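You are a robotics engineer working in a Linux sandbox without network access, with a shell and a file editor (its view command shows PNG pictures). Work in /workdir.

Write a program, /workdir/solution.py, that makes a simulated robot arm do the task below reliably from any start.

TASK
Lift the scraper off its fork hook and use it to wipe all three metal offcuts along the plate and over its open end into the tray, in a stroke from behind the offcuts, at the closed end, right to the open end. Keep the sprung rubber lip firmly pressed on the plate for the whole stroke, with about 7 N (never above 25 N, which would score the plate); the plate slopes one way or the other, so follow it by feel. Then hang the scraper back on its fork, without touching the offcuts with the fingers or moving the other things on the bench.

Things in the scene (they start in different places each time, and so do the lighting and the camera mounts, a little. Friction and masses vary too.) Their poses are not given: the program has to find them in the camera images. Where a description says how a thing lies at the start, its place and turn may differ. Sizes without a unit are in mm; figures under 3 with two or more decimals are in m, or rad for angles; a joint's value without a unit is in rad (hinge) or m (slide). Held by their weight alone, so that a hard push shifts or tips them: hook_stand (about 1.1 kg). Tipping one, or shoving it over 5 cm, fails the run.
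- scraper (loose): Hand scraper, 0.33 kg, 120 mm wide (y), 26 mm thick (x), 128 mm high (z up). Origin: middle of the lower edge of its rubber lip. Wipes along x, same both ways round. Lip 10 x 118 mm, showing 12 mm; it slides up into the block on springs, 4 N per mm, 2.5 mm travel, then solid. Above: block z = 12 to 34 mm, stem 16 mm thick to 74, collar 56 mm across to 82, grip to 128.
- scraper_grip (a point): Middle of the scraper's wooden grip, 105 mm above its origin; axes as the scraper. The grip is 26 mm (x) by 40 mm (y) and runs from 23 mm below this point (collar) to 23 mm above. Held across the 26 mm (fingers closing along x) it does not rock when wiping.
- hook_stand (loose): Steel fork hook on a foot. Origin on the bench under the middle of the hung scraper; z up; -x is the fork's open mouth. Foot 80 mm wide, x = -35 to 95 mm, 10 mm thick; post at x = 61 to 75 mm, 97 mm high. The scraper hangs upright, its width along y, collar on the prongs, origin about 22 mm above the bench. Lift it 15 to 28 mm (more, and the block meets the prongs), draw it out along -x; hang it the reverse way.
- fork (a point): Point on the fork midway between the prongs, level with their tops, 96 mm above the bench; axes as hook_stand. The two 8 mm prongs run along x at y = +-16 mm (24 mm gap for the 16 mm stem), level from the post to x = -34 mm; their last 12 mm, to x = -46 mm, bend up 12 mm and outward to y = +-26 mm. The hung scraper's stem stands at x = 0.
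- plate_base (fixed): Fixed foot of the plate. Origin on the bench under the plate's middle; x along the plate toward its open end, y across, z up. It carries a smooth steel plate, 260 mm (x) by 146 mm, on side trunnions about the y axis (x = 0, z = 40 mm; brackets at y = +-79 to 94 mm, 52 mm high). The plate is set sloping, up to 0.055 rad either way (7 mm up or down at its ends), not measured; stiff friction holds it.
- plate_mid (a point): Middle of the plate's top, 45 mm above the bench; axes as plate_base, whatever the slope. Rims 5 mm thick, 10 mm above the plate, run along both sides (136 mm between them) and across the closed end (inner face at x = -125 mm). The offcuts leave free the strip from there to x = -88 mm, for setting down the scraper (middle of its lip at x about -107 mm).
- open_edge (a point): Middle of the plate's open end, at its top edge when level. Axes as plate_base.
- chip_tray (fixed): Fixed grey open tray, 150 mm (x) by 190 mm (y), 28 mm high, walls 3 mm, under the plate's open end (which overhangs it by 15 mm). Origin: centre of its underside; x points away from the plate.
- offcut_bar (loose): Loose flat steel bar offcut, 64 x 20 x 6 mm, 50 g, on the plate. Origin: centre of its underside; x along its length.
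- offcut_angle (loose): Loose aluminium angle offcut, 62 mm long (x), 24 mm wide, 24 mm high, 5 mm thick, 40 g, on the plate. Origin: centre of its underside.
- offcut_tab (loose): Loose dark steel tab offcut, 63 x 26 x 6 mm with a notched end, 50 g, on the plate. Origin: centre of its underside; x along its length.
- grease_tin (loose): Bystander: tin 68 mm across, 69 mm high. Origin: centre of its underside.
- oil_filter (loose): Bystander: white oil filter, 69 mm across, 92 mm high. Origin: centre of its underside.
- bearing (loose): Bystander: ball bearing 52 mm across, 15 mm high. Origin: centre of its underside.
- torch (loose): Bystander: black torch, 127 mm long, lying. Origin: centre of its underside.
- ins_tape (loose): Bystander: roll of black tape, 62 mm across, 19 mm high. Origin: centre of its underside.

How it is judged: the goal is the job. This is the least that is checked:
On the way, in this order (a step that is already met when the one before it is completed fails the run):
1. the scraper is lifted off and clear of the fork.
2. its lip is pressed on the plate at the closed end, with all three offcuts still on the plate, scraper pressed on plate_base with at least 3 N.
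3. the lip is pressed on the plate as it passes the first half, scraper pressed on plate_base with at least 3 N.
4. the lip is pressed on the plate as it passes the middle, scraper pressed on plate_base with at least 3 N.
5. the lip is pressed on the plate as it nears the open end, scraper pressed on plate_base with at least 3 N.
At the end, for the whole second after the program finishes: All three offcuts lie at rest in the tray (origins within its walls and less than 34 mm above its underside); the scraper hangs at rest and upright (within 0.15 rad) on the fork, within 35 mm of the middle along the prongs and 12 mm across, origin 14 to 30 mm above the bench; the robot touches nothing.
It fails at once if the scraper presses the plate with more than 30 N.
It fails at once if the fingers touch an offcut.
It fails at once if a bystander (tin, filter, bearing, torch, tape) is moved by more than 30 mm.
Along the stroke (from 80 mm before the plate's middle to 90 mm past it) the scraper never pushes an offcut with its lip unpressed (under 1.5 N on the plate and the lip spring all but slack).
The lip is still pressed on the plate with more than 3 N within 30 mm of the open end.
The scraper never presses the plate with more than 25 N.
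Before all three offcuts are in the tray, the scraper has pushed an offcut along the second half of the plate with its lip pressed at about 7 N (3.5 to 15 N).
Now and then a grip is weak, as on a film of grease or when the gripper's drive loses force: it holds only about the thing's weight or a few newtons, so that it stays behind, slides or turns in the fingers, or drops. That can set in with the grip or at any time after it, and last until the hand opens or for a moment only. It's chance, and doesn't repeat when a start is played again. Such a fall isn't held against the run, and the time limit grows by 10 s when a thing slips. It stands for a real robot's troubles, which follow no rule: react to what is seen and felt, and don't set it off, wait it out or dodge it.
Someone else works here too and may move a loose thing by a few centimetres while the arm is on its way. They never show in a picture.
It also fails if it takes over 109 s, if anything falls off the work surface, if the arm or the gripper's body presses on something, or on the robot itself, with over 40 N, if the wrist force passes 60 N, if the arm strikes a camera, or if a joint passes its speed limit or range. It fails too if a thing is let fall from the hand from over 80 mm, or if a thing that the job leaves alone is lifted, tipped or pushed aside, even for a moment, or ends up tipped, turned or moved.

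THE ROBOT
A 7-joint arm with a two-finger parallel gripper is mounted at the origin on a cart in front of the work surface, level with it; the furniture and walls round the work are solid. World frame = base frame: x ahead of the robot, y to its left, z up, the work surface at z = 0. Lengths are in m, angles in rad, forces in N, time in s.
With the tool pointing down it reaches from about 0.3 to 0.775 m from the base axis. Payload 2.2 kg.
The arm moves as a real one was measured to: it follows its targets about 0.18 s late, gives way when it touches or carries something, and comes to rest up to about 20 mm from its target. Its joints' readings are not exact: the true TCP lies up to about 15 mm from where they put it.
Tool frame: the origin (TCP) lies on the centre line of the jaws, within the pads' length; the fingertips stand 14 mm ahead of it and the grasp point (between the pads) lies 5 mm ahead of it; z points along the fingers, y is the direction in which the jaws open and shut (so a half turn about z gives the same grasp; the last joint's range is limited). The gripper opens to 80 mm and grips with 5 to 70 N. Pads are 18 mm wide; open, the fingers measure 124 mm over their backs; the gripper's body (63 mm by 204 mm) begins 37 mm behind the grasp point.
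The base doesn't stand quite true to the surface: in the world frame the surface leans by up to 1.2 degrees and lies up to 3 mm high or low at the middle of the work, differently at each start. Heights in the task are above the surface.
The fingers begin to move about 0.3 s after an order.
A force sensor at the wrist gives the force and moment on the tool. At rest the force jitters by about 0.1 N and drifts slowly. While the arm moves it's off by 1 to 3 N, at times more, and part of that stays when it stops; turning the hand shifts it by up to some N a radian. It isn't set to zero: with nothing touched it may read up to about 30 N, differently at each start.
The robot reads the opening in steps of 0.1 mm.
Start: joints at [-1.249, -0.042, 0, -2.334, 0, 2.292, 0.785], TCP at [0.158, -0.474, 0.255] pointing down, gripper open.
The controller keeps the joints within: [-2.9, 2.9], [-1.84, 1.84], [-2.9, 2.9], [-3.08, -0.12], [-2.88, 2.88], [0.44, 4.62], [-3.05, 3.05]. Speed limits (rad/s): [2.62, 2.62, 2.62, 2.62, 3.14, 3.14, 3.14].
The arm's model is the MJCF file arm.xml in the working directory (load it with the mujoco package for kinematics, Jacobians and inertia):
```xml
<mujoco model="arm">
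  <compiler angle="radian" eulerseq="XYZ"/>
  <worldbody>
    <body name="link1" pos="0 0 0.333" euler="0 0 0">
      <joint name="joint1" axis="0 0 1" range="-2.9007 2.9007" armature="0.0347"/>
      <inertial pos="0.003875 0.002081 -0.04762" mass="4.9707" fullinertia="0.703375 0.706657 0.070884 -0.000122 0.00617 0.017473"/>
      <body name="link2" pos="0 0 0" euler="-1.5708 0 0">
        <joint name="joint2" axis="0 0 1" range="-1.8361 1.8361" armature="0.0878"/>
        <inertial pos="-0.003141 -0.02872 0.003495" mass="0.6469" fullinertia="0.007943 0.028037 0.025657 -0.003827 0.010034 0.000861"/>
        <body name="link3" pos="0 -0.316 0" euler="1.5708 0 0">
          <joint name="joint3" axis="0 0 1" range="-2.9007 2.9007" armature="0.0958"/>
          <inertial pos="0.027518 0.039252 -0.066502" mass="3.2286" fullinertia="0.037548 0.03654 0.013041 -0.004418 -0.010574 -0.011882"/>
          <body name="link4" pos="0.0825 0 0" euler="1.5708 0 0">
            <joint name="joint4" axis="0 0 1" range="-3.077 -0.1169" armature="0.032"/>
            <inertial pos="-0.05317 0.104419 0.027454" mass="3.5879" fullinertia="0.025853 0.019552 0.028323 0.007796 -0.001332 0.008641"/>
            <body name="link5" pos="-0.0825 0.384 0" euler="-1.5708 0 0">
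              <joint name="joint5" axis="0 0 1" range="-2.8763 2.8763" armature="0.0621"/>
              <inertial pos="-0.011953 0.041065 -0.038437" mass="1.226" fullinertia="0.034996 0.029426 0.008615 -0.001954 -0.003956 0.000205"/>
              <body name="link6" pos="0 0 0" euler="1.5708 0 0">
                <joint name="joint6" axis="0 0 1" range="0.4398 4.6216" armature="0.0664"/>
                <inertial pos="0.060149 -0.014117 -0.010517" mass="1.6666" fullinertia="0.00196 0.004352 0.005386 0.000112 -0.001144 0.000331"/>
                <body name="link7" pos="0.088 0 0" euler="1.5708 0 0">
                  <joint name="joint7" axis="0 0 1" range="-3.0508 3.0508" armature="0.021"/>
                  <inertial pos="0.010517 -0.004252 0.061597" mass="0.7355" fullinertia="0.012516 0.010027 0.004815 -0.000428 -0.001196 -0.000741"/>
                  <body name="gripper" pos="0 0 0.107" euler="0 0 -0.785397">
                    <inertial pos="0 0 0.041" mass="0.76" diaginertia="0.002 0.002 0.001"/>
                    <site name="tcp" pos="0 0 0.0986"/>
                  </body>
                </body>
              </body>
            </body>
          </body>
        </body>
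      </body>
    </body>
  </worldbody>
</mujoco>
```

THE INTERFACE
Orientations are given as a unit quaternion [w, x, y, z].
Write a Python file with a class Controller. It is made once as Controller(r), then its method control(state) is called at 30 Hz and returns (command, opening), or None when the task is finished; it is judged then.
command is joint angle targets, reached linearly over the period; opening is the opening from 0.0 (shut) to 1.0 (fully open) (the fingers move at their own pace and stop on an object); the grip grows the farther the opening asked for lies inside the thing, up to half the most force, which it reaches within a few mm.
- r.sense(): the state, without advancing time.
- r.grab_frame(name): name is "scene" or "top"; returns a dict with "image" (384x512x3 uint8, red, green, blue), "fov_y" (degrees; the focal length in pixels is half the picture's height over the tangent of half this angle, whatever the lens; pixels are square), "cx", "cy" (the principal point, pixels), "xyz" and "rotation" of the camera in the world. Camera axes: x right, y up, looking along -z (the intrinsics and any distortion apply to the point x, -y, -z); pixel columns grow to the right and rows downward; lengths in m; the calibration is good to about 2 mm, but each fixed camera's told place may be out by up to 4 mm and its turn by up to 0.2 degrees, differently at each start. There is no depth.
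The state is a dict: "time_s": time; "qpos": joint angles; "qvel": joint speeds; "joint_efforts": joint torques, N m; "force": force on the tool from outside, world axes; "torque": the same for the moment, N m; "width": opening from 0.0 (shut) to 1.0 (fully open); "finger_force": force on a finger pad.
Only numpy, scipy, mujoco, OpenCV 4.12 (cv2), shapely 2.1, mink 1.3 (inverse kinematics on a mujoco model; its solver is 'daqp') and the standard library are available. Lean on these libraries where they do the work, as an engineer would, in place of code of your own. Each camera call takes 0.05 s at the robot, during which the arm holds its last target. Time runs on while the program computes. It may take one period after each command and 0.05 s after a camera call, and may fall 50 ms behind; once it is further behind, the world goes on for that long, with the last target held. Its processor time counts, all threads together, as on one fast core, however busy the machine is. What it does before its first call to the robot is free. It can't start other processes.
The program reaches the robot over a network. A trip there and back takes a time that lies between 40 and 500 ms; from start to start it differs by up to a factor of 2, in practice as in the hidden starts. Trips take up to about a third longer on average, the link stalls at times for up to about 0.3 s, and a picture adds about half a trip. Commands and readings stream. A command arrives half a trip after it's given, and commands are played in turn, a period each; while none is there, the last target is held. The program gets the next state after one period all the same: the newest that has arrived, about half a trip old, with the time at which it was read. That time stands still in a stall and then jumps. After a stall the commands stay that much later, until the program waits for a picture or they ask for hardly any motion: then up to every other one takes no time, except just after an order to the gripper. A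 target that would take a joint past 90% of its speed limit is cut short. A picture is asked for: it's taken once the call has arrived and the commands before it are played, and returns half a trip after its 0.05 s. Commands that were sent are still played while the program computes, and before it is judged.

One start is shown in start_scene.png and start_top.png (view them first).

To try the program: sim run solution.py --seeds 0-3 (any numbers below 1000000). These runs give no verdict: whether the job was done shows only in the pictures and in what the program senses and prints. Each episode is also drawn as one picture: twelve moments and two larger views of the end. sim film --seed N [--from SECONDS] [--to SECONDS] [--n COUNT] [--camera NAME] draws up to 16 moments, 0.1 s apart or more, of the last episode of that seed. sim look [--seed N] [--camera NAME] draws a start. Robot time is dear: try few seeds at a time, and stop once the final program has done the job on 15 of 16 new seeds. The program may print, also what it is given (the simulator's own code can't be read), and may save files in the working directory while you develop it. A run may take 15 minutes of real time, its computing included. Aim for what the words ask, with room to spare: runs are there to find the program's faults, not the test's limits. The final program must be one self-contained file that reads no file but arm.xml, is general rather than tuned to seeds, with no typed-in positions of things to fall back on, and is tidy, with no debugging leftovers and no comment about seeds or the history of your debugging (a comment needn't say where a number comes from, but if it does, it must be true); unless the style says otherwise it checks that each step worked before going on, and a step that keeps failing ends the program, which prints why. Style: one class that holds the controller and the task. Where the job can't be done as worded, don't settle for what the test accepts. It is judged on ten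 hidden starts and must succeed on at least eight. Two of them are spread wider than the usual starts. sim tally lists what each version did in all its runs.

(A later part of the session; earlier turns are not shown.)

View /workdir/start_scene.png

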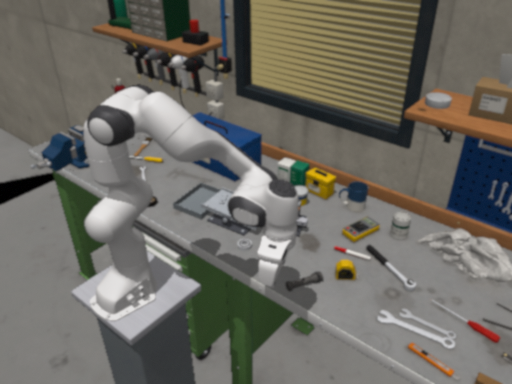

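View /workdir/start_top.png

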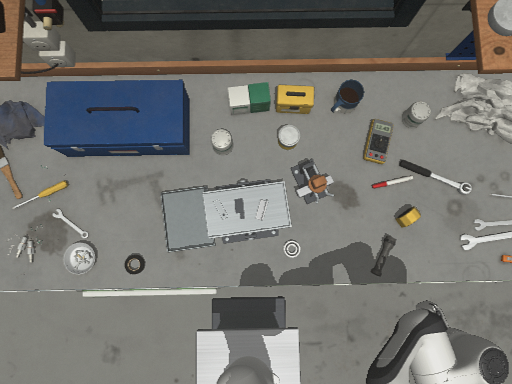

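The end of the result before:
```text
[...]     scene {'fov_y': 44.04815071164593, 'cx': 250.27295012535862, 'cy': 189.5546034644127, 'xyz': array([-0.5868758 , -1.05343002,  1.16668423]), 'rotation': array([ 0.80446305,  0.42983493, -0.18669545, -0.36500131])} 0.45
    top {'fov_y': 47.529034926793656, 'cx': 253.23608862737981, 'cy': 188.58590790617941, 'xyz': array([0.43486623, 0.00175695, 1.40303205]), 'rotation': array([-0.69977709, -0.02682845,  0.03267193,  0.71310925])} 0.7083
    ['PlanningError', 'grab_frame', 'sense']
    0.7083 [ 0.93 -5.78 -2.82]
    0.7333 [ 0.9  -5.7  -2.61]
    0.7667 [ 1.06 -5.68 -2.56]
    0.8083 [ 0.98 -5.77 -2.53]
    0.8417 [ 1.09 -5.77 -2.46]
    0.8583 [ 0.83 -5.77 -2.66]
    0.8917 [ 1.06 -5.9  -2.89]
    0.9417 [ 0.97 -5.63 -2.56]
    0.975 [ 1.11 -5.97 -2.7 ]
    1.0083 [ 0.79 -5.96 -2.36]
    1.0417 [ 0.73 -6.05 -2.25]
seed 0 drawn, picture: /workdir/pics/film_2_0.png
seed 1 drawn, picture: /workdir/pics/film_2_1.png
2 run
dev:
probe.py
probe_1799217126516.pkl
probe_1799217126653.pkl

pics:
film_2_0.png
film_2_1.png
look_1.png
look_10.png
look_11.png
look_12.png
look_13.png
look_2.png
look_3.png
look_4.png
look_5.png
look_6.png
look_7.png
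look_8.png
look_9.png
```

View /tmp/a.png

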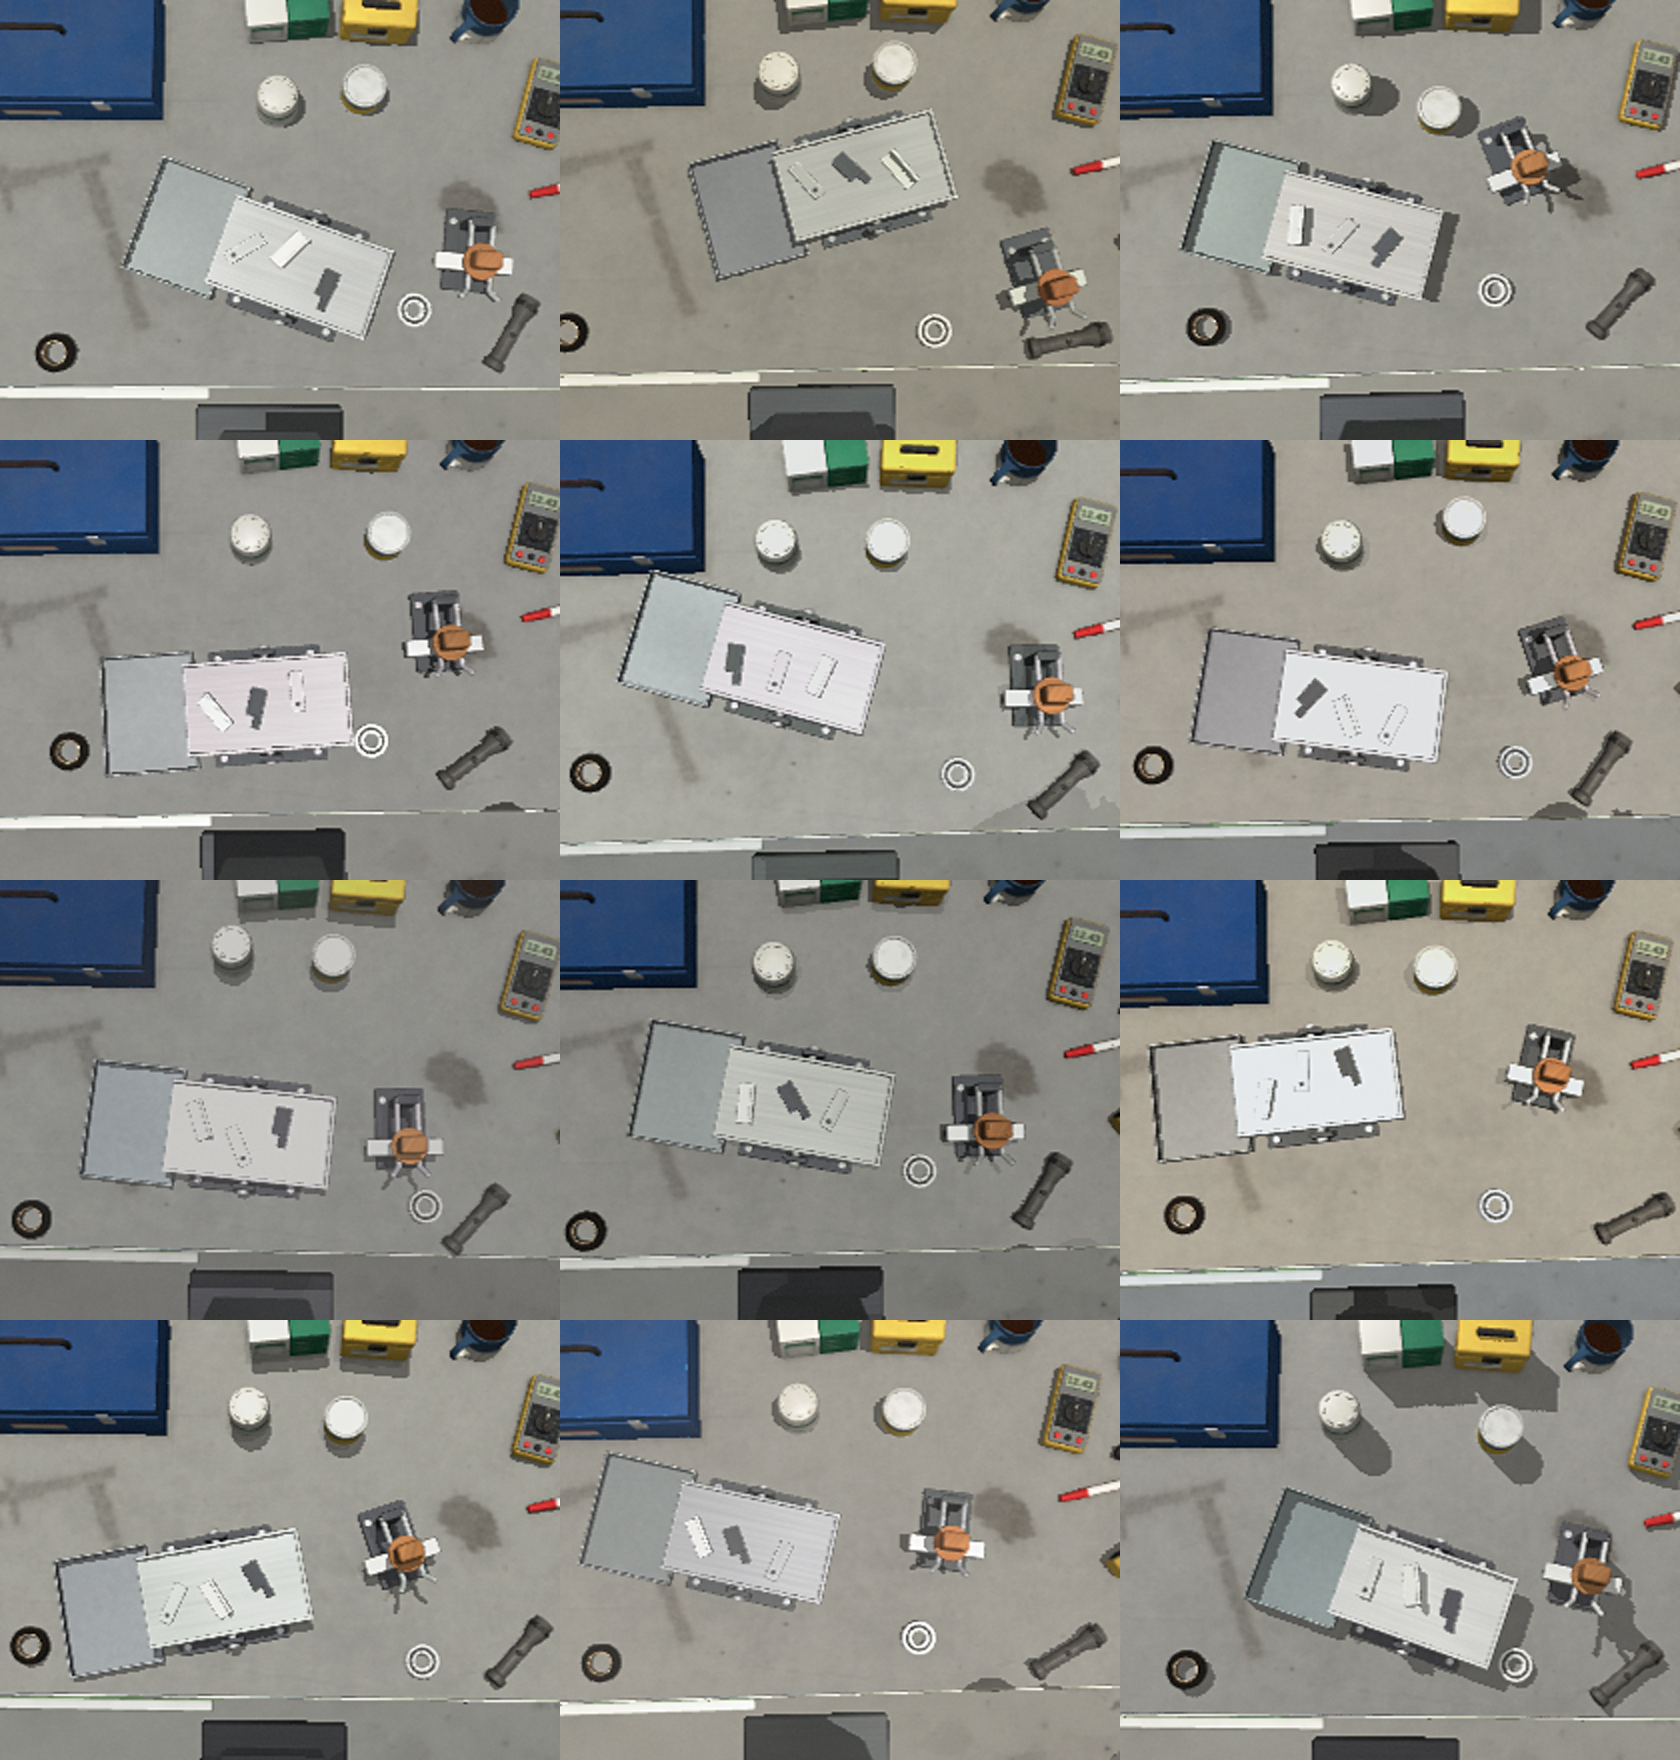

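```bash
cd /workdir; python -c "
import cv2,numpy as np
ims=[]
for i in [1,2,3,4,6,13]:
    im=cv2.imread(f'pics/look_{i}.png');h=cv2.cvtColor(im,cv2.COLOR_BGR2HSV)
    m=((h[...,0]>6)&(h[...,0]<18)&(h[...,1]>110)).astype('u1');m[:140]=0;m[:,:250]=0;m[:,400:]=0;m[280:]=0
    y,x=np.argwhere(m).mean(0).astype(int); print(np.median(h[m>0],0),m.sum())
    ims.append(cv2.resize(im[y-35:y+25,x-32:x+28],None,fx=9,fy=9,interpolation=cv2.INTER_NEAREST))
cv2.imwrite('/tmp/a.png',np.vstack([np.hstack(ims[i:i+3]) for i in range(0,6,3)]))
a=cv2.imread('pics/look_2.png')[135:240,175:325];b=cv2.imread('pics/look_3.png')[150:255,145:295]
cv2.imwrite('/tmp/b.png',cv2.resize(np.vstack([a,b]),None,fx=7,fy=7,interpolation=cv2.INTER_NEAREST))
"
```

View /tmp/a.png

View /tmp/b.png

```text
[ 13. 141. 180.] 274
[ 12. 151. 165.] 281
[ 14. 145. 178.] 256
[ 13. 140. 164.] 257
[ 13. 143. 188.] 276
[ 13. 144. 153.] 270
```

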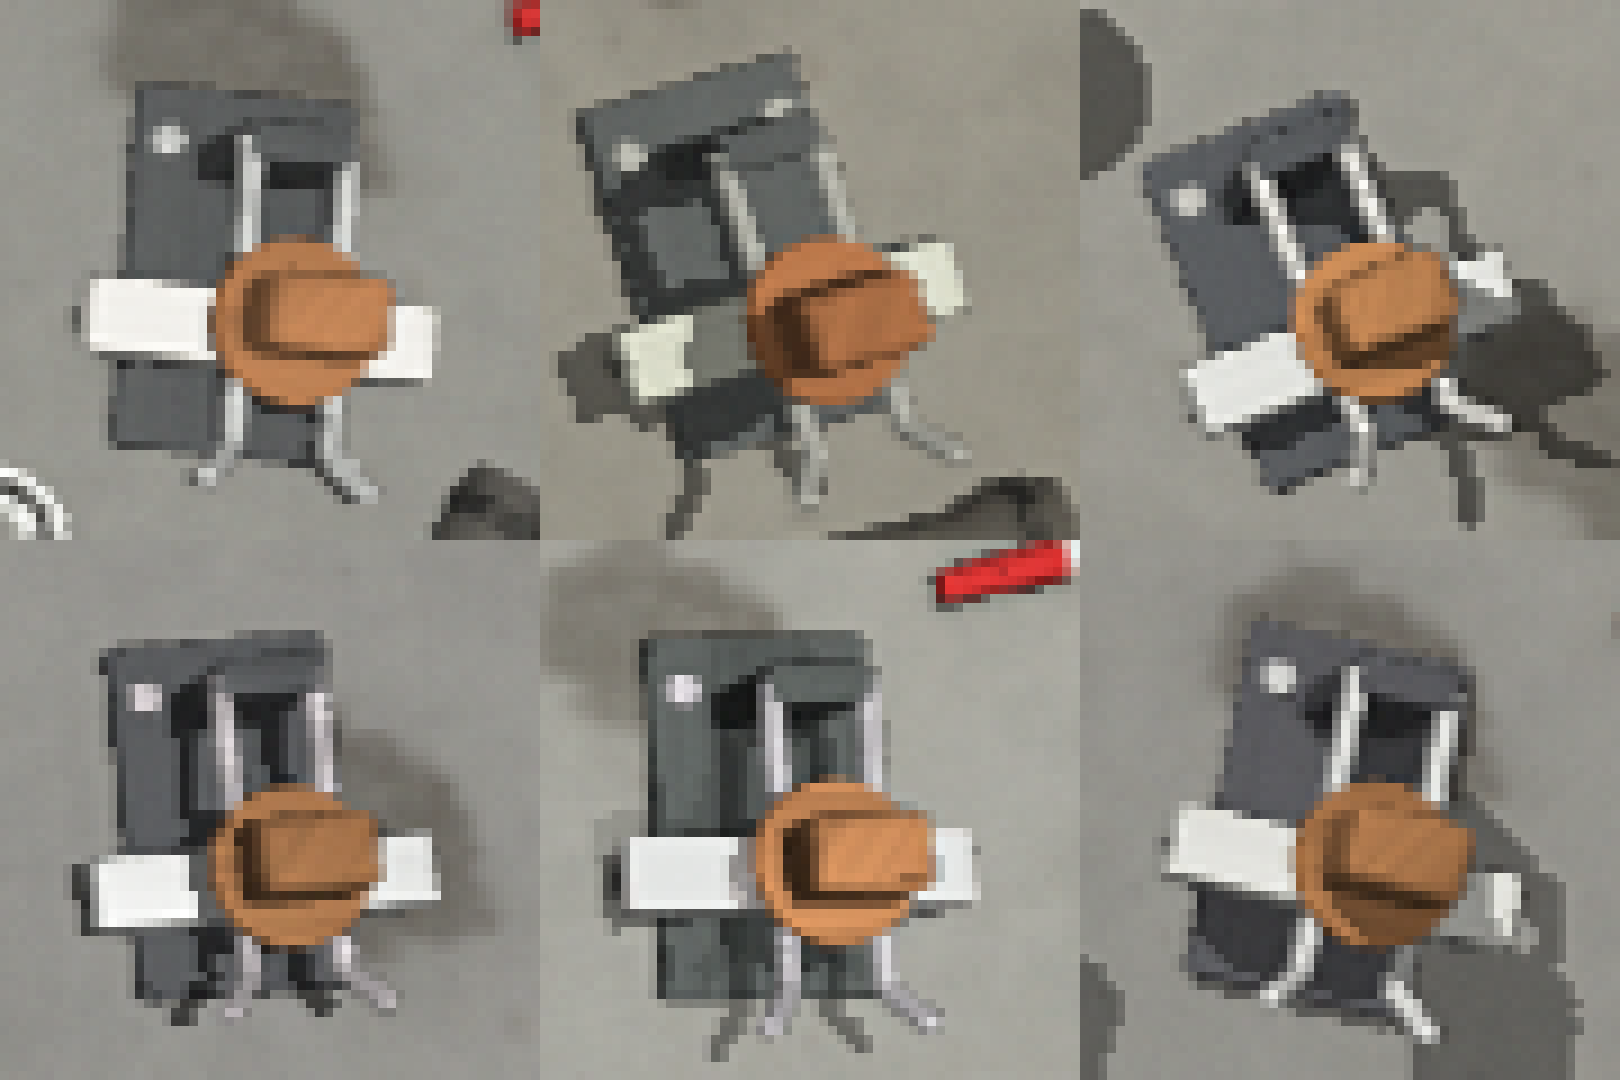

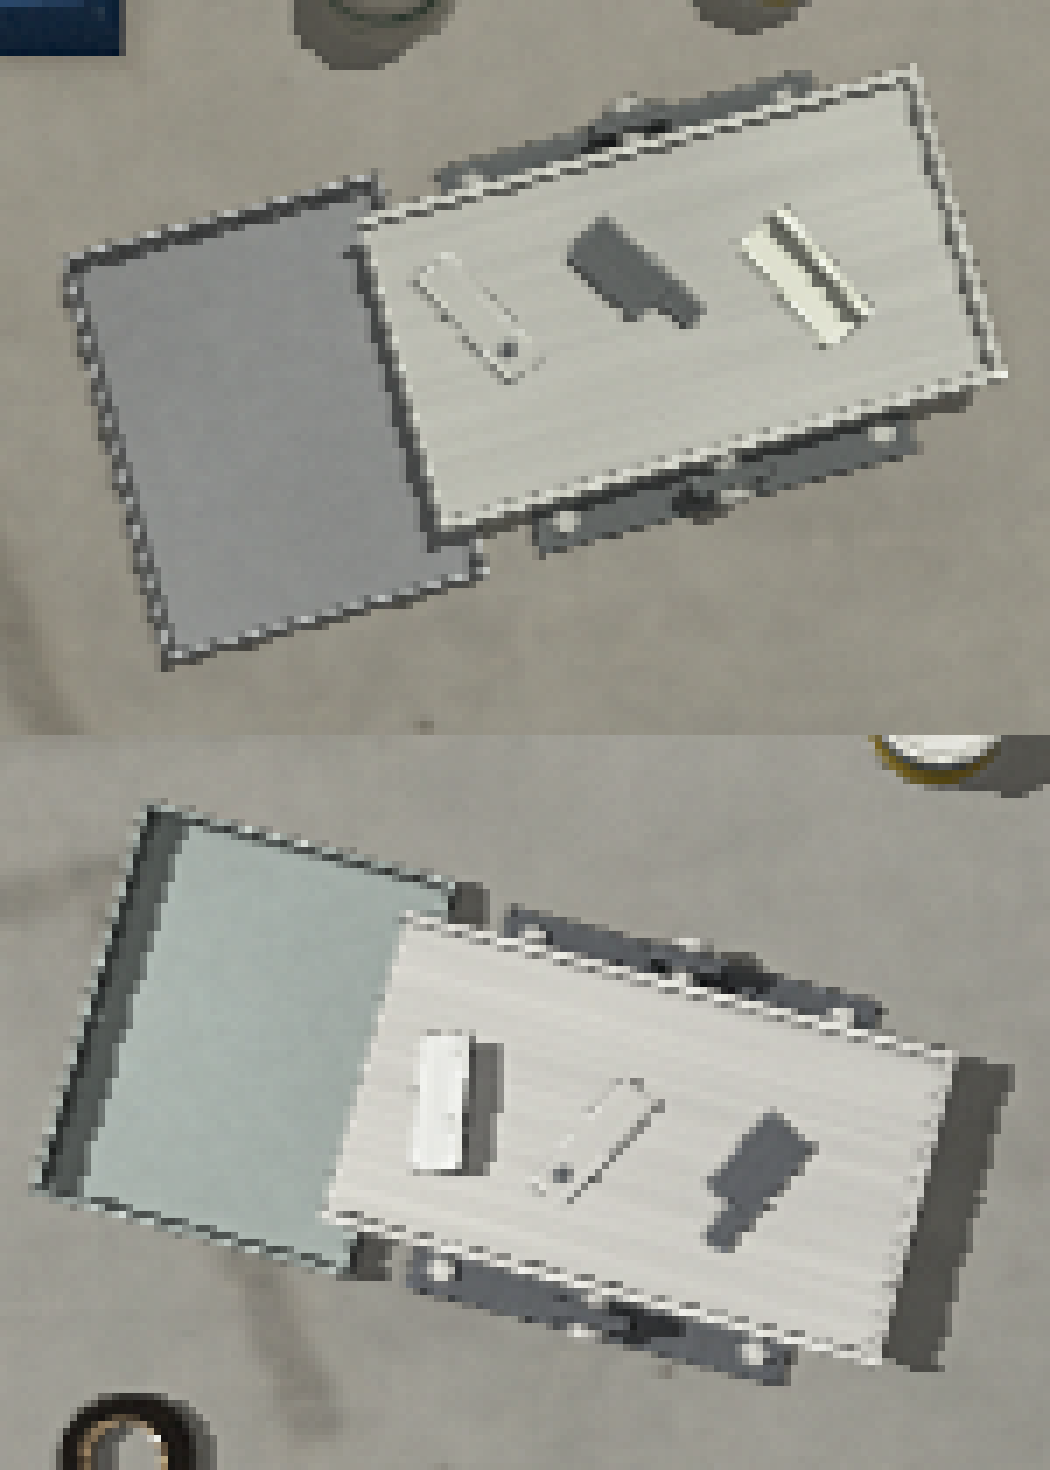

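```bash
cd /workdir; for s in $(seq 12 35); do sim look --seed $s --camera top; done >/dev/null
cat > dev/vis.py <<'E'
import numpy as np, cv2
from scipy.spatial.transform import Rotation as Rot
def box(x0,x1,y0,y1,z0,z1=None):
    return np.array([(x,y,z) for x in (x0,x1) for y in (y0,y1) for z in ((z0,) if z1 is None else (z0,z1))])/1000
def disc(x,y,r,z0,z1=None,n=16):
    a=np.arange(n)*2*np.pi/n
    return np.array([(x+r*np.cos(t),y+r*np.sin(t),z) for t in a for z in ((z0,) if z1 is None else (z0,z1))])/1000
def rod(a,b,r):
    return np.vstack([disc(*a[:2],r,a[2],n=8),disc(*b[:2],r,b[2],n=8)])
SH=dict(bench=(140,140,135),dark=(80,82,85),black=(40,40,42),steel=(200,200,200),white=(230,230,225),wood=(185,122,78),woodside=(100,62,35),tray=(150,155,155),wall=(80,80,80),rim=(215,215,215),grip=(185,122,78),bolt=(200,200,200),inner=(150,150,150))
FOOT=[('dark',box(-35,95,-40,40,0,10))]+[('bolt',disc(74,y,5.5,13)) for y in(-27,27)]+[('black',box(61,75,-18,18,10,97))]
FORK=[('dark',box(61,75,-20,20,97))]+[('steel',rod(a,b,3.7)) for s in(-1,1) for a,b in(((62,16*s,92),(-34,16*s,92)),((-34,16*s,92),(-46,26*s,104)))]
BLOCK=[('wall',box(-13,13,-60,60,34,56)),('white',box(-13,13,-60,60,56))]
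HANDLE=[('woodside',disc(0,0,28,96,104)),('wood',disc(0,0,28,104)),('woodside',box(-13,13,-20,20,104,150)),('grip',box(-13,13,-20,20,150))]
STAND=FOOT+FORK
HUNG=FOOT+BLOCK+FORK+HANDLE
PLATE=[('dark',box(-95,95,-98,98,0,8))]+[('bolt',disc(x,y,5.5,10)) for x in(-78,78) for y in(-86,86)]+[('wall',box(115,265,-95,95,0,28)),('tray',box(118,262,-92,92,3)),
 ('rim',box(-130,130,-73,73,45,55)),('inner',box(-125,130,-68,68,55)),('steel',box(-124,130,-67,67,45))]
class Cam:
    def __init__(s,f):
        s.im=f['image'].astype('f4'); s.p=np.array(f['xyz']); s.R=Rot.from_quat(f['rotation'],scalar_first=True).as_matrix()*[1,-1,-1]
        s.f=s.im.shape[0]/2/np.tan(np.radians(f['fov_y'])/2); s.c=np.array([f['cx'],f['cy']])
    def proj(s,P):
        v=(P-s.p)@s.R; return v[...,:2]/v[...,2:]*s.f+s.c
    def ray(s,uv,z):
        d=s.R@np.r_[(np.asarray(uv)-s.c)/s.f,1]; return s.p+d*(z-s.p[2])/d[2]
def place(P,pose):
    c,s=np.cos(pose[2]),np.sin(pose[2])
    return P@np.array([[c,s,0],[-s,c,0],[0,0,1]])+[pose[0],pose[1],0]
def window(cam,model,pose,m):
    uv=cam.proj(place(np.vstack([p for _,p in model]),pose))
    return np.floor(uv.min(0)-m).astype(int),np.ceil(uv.max(0)+m).astype(int)
def layers(cam,model,pose,lo,hi):
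    names=['bench']+sorted({n for n,_ in model}); L=np.zeros((len(names),hi[1]-lo[1],hi[0]-lo[0]),'f4'); L[0]=1
    for n,P in model:
        h=cv2.convexHull((cam.proj(place(P,pose))-lo).astype('f4'))[:,0]
        a=np.maximum(np.floor(h.min(0)-1).astype(int),0); b=np.minimum(np.ceil(h.max(0)+2).astype(int),hi-lo)
        if (b<=a).any(): continue
        e=np.roll(h,-1,0)-h; nn=e[:,::-1]*np.float32([-1,1])/(np.hypot(*e.T)[:,None]+1e-9)
        d=(nn[:,0,None,None]*np.arange(a[0],b[0],dtype='f4')+(nn[:,1,None,None]*np.arange(a[1],b[1],dtype='f4')[:,None]-(nn*h).sum(1)[:,None,None])).min(0)
        c=np.clip(d+.5,0,1); V=L[:,a[1]:b[1],a[0]:b[0]]; V*=1-c; V[names.index(n)]+=c
    return names,L
def paint(cam,model,pose,lo,hi):
    names,L=layers(cam,model,pose,lo,hi); return np.tensordot(L,np.float32([SH[n] for n in names]),(0,0))
def band(im,a=.7,b=3.): return cv2.GaussianBlur(im,(0,0),a)-cv2.GaussianBlur(im,(0,0),b)
def feat(im):
    g=im.mean(2,keepdims=True); return np.concatenate([g,1.5*(im[...,:1]-im[...,2:])],2)
def search(cam,model,xy,reach,yaws):
    m=int(reach*cam.f/cam.p[2]); B=cv2.copyMakeBorder(band(feat(cam.im),1.2,6),200,200,200,200,cv2.BORDER_CONSTANT); best=(-1,None)
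    for yaw in yaws:
        pose=np.r_[xy,yaw]; lo,hi=window(cam,model,pose,4)
        T=band(feat(paint(cam,model,pose,lo,hi)),1.2,6)
        S=cv2.matchTemplate(B[200+lo[1]-m:200+hi[1]+m,200+lo[0]-m:200+hi[0]+m],T,cv2.TM_CCORR_NORMED)
        _,v,_,at=cv2.minMaxLoc(S)
        if v>best[0]: best=(v,np.r_[cam.ray(cam.proj(np.r_[xy,.05])+at-m,.05)[:2],yaw])
    return best
def refine(cam,model,pose):
    pose=np.array(pose,float)
    for sig in (1.6,1.6,1.6,1.2,1.2,.7,.7,.7,.7,.7):
        lo,hi=window(cam,model,pose,6); lo=np.maximum(lo,0); hi=np.minimum(hi,cam.im.shape[1::-1])
        I=band(cam.im[lo[1]:hi[1],lo[0]:hi[0]],sig,3*sig).reshape(-1,3)
        names,L=layers(cam,model,pose,lo,hi); A=np.stack([band(l,sig,3*sig).ravel() for l in L[1:]],1)
        w=np.ones(len(I),'f4')
        for _ in range(3):
            Aw=A*w[:,None]; C=np.linalg.solve(Aw.T@A+1e-2*np.eye(A.shape[1]),Aw.T@I); r=I-A@C; w=1/(1+(r**2).mean(1)/10**2)
        J=[]
        for k,h in enumerate((5e-4,5e-4,4e-3)):
            L2=layers(cam,model,pose+h*np.eye(3)[k],lo,hi)[1]
            J.append(band(np.tensordot((L2-L)[1:],C.astype('f4'),(0,0)),sig,3*sig).reshape(-1)/h)
        J=np.array(J); Jw=J*np.repeat(w,3); pose+=1.3*np.linalg.solve(Jw@J.T,Jw@r.ravel())
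    near=np.abs(A).sum(1)>.02
    return pose,1-(r[near]**2).sum()/(I[near]**2).sum()
E
cat > dev/tv.py <<'E'
import sys,glob,pickle,time; sys.path.insert(0,'dev')
from vis import *
cv2.setNumThreads(1)
fr=[pickle.load(open(p,'rb'))['top'] for p in sorted(glob.glob('dev/probe_*.pkl'))]
nom=dict(fr[1]); 
for i in [3,4]+list(range(6,38)):
    f=dict(nom); f['image']=cv2.imread(f'pics/look_{i}.png')[...,::-1]; fr.append(f)
out=[];out2=[]
for k,f in enumerate(fr):
    cam=Cam(f);t=time.time()
    s,p=search(cam,PLATE,(.5,0),.3,np.radians(np.arange(0,360,6)));t1=time.time();p2,q=refine(cam,PLATE,p);t2=time.time()
    s_,p_=search(cam,HUNG,(.5,-.2),.25,np.radians(np.arange(-180,180,10)));p2_,q_=refine(cam,HUNG,p_)
    print(k,'%.2f %.2f'%(s,q),p2.round(3),(p2-p).round(3),'| %.2f %.2f'%(s_,q_),p2_.round(3),(p2_-p_).round(3),np.round([t1-t,t2-t1,time.time()-t2],2))
    if k in(0,1,2,11):
      for mod,pp,o,w,sc in((PLATE,p2,out,75,4),(HUNG,p2_,out2,30,8)):
        c=cam.proj(place(np.array([[.06 if w>50 else .02,0,.05]]),pp))[0].astype(int);lo=c-[w,min(w,55)];hi=c+[w,min(w,55)]
        a=cam.im[lo[1]:hi[1],lo[0]:hi[0]];b=paint(cam,mod,pp,lo,hi)
        o.append(cv2.resize(np.hstack([a,b,128+(a-b)]),None,fx=sc,fy=sc,interpolation=cv2.INTER_NEAREST)[...,::-1])
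cv2.imwrite('/tmp/a.png',np.vstack(out));cv2.imwrite('/tmp/b.png',np.vstack(out2))
E
OMP_NUM_THREADS=1 python dev/tv.py
```

View /tmp/a.png

View /tmp/b.png

```text
0 0.75 0.48 [ 0.473 -0.042  1.231] [-0.002 -0.002 -0.026] | 0.83 0.62 [ 0.48  -0.311 -0.096] [ 0.001  0.006 -0.096] [1.97 0.18 0.86]
1 0.50 0.50 [ 0.584 -0.069  1.83 ] [0.001 0.001 0.049] | 0.71 0.48 [ 0.404 -0.348  0.259] [0.003 0.004 0.085] [1.91 0.16 0.88]
2 0.47 0.20 [0.49  0.037 1.308] [ 0.002 -0.001  0.051] | 0.77 0.63 [ 0.586 -0.225  0.358] [-0.002 -0.001  0.009] [1.88 0.17 0.86]
3 0.64 0.28 [ 0.446 -0.014  1.631] [ 0.002 -0.002  0.06 ] | 0.82 0.61 [ 0.531 -0.285  0.062] [-0.002 -0.     0.062] [1.9  0.14 0.85]
4 0.63 0.34 [0.506 0.047 4.426] [0.002 0.004 0.028] | 0.75 0.50 [ 0.451 -0.343  0.012] [0.003 0.005 0.012] [1.88 0.18 0.88]
5 0.61 0.27 [0.444 0.028 1.425] [-0.001 -0.001 -0.041] | 0.84 0.60 [ 0.485 -0.285  0.298] [-0.001  0.001 -0.051] [2.02 0.16 0.88]
6 0.70 0.35 [0.458 0.013 1.447] [-0.005 -0.003 -0.019] | 0.92 0.75 [ 0.438 -0.22  -0.011] [ 0.    -0.    -0.011] [1.97 0.16 0.86]
7 0.75 0.54 [0.507 0.027 1.384] [ 0.    -0.001  0.023] | 0.86 0.54 [ 0.46  -0.253  0.015] [0.001 0.001 0.015] [1.91 0.18 1.03]
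8 0.56 0.39 [0.542 0.097 1.671] [-0.003  0.001 -0.004] | 0.80 0.63 [ 0.541 -0.256 -0.251] [-0.002  0.002 -0.076] [2.19 0.22 1.04]
9 0.62 0.38 [0.438 0.053 1.74 ] [-0.005 -0.001 -0.04 ] | 0.85 0.58 [ 0.485 -0.218  0.306] [-0.002  0.    -0.043] [1.93 0.18 0.94]
10 0.57 0.28 [0.512 0.104 1.345] [ 0.001  0.001 -0.016] | 0.87 0.62 [ 0.501 -0.194 -0.135] [-0.002 -0.001  0.039] [1.96 0.17 0.87]
11 0.69 0.38 [ 0.42  -0.065  1.218] [-0.004 -0.001 -0.038] | 0.83 0.66 [ 0.45  -0.31  -0.233] [ 0.001  0.004 -0.058] [1.9  0.19 0.88]
12 0.57 0.28 [0.486 0.07  1.311] [-0.003 -0.001 -0.05 ] | 0.75 0.55 [ 0.606 -0.167  0.306] [-0.005 -0.001 -0.043] [1.87 0.16 0.85]
13 0.64 0.34 [0.464 0.12  1.409] [-0.001 -0.001  0.048] | 0.88 0.67 [ 0.55  -0.209  0.39 ] [ 0.    -0.002  0.041] [1.87 0.16 0.88]
14 0.64 0.39 [0.494 0.038 1.83 ] [0.002 0.001 0.05 ] | 0.73 0.55 [ 0.629 -0.224 -0.379] [-0.002  0.002 -0.03 ] [1.94 0.17 0.86]
15 0.69 0.45 [0.478 0.104 1.252] [ 0.001  0.001 -0.004] | 0.88 0.65 [ 0.496 -0.195  0.217] [-0.001 -0.002  0.043] [1.93 0.18 0.86]
16 0.70 0.32 [ 0.438 -0.055  1.454] [-0.002 -0.003 -0.013] | 0.80 0.55 [ 0.491 -0.284 -0.101] [-0.001  0.     0.074] [1.85 0.15 0.84]
17 0.71 0.42 [ 0.474 -0.115  1.494] [ 0.    -0.004  0.028] | 0.75 0.70 [ 0.414 -0.352 -0.075] [ 0.     0.006 -0.075] [1.85 0.14 0.84]
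18 0.59 0.21 [0.474 0.078 1.273] [ 0.003 -0.     0.016] | 0.75 0.65 [ 0.644 -0.254 -0.301] [-0.006  0.001  0.048] [1.85 0.18 0.88]
19 0.64 0.27 [0.448 0.061 1.773] [-0.     0.001 -0.008] | 0.86 0.55 [ 0.45  -0.191 -0.219] [-0.     0.001 -0.045] [1.85 0.16 0.83]
20 0.60 0.14 [0.498 0.016 1.583] [0.    0.001 0.013] | 0.74 0.47 [ 0.427 -0.226  0.105] [ 0.002 -0.    -0.069] [1.87 0.14 0.86]
21 0.64 0.36 [0.442 0.114 1.238] [-0.004  0.002 -0.018] | 0.80 0.40 [ 0.452 -0.234 -0.056] [ 0.002  0.002 -0.056] [1.88 0.18 0.84]
22 0.68 0.23 [ 0.41  -0.068  1.65 ] [ 0.001 -0.001 -0.025] | 0.81 0.53 [ 0.488 -0.315 -0.09 ] [-0.     0.006 -0.09 ] [1.84 0.15 0.83]
23 0.61 0.35 [0.462 0.038 1.251] [ 0.001 -0.    -0.005] | 0.82 0.58 [ 0.448 -0.237 -0.438] [ 0.002  0.002 -0.089] [1.85 0.17 0.85]
24 0.71 0.41 [0.438 0.058 1.567] [-0.001  0.001 -0.004] | 0.87 0.60 [ 0.508 -0.251  0.152] [-0.001  0.002 -0.023] [1.84 0.13 0.83]
25 0.51 0.22 [0.504 0.028 1.458] [ 0.001  0.    -0.008] | 0.80 0.63 [ 0.552 -0.21   0.065] [-0.001 -0.002  0.065] [1.85 0.15 0.83]
26 0.57 0.25 [0.5   0.092 1.711] [0.001 0.002 0.035] | 0.78 0.59 [ 0.561 -0.269 -0.285] [-0.003  0.001  0.064] [1.9  0.16 0.84]
27 0.53 0.32 [0.539 0.106 1.414] [-0.003  0.004 -0.052] | 0.81 0.63 [ 0.504 -0.271  0.045] [-0.001  0.001  0.045] [1.9  0.16 0.83]
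28 0.66 0.36 [0.519 0.089 4.388] [-0.004  0.002 -0.01 ] | 0.83 0.62 [ 0.431 -0.281  0.197] [0.    0.    0.023] [1.85 0.17 0.84]
29 0.74 0.37 [0.411 0.027 1.386] [-0.    -0.002  0.024] | 0.79 0.55 [ 0.618 -0.244  0.361] [-0.004  0.     0.012] [1.88 0.16 0.9 ]
30 0.58 0.18 [0.497 0.068 1.615] [0.002 0.003 0.044] | 0.74 0.49 [ 0.606 -0.269 -0.338] [-0.005  0.001  0.011] [1.89 0.14 0.85]
31 0.55 0.38 [ 0.554 -0.022  1.539] [-0.005 -0.002 -0.031] | 0.68 0.55 [ 0.553 -0.304  0.047] [-0.001  0.003  0.047] [1.86 0.14 0.84]
32 0.62 0.34 [0.492 0.135 1.444] [-0.001  0.002 -0.022] | 0.87 0.61 [ 0.535 -0.218  0.358] [-0.002  0.002  0.009] [1.87 0.15 0.84]
33 0.61 0.17 [0.462 0.043 1.392] [-0.001  0.002  0.03 ] | 0.82 0.58 [ 0.506 -0.257 -0.085] [ 0.001  0.002 -0.085] [1.85 0.16 0.83]
34 0.66 0.46 [0.525 0.052 1.686] [-0.001 -0.     0.01 ] | 0.86 0.68 [ 0.572 -0.251  0.185] [-0.003  0.001  0.01 ] [1.85 0.16 0.84]
35 0.59 0.42 [0.517 0.06  1.857] [-0.003 -0.001 -0.028] | 0.84 0.57 [ 0.528 -0.208 -0.211] [-0.    -0.001 -0.037] [1.89 0.17 0.85]
[ WARN:0@106.380] global loadsave.cpp:1063 imwrite_ Unsupported depth image for selected encoder is fallbacked to CV_8U.
```

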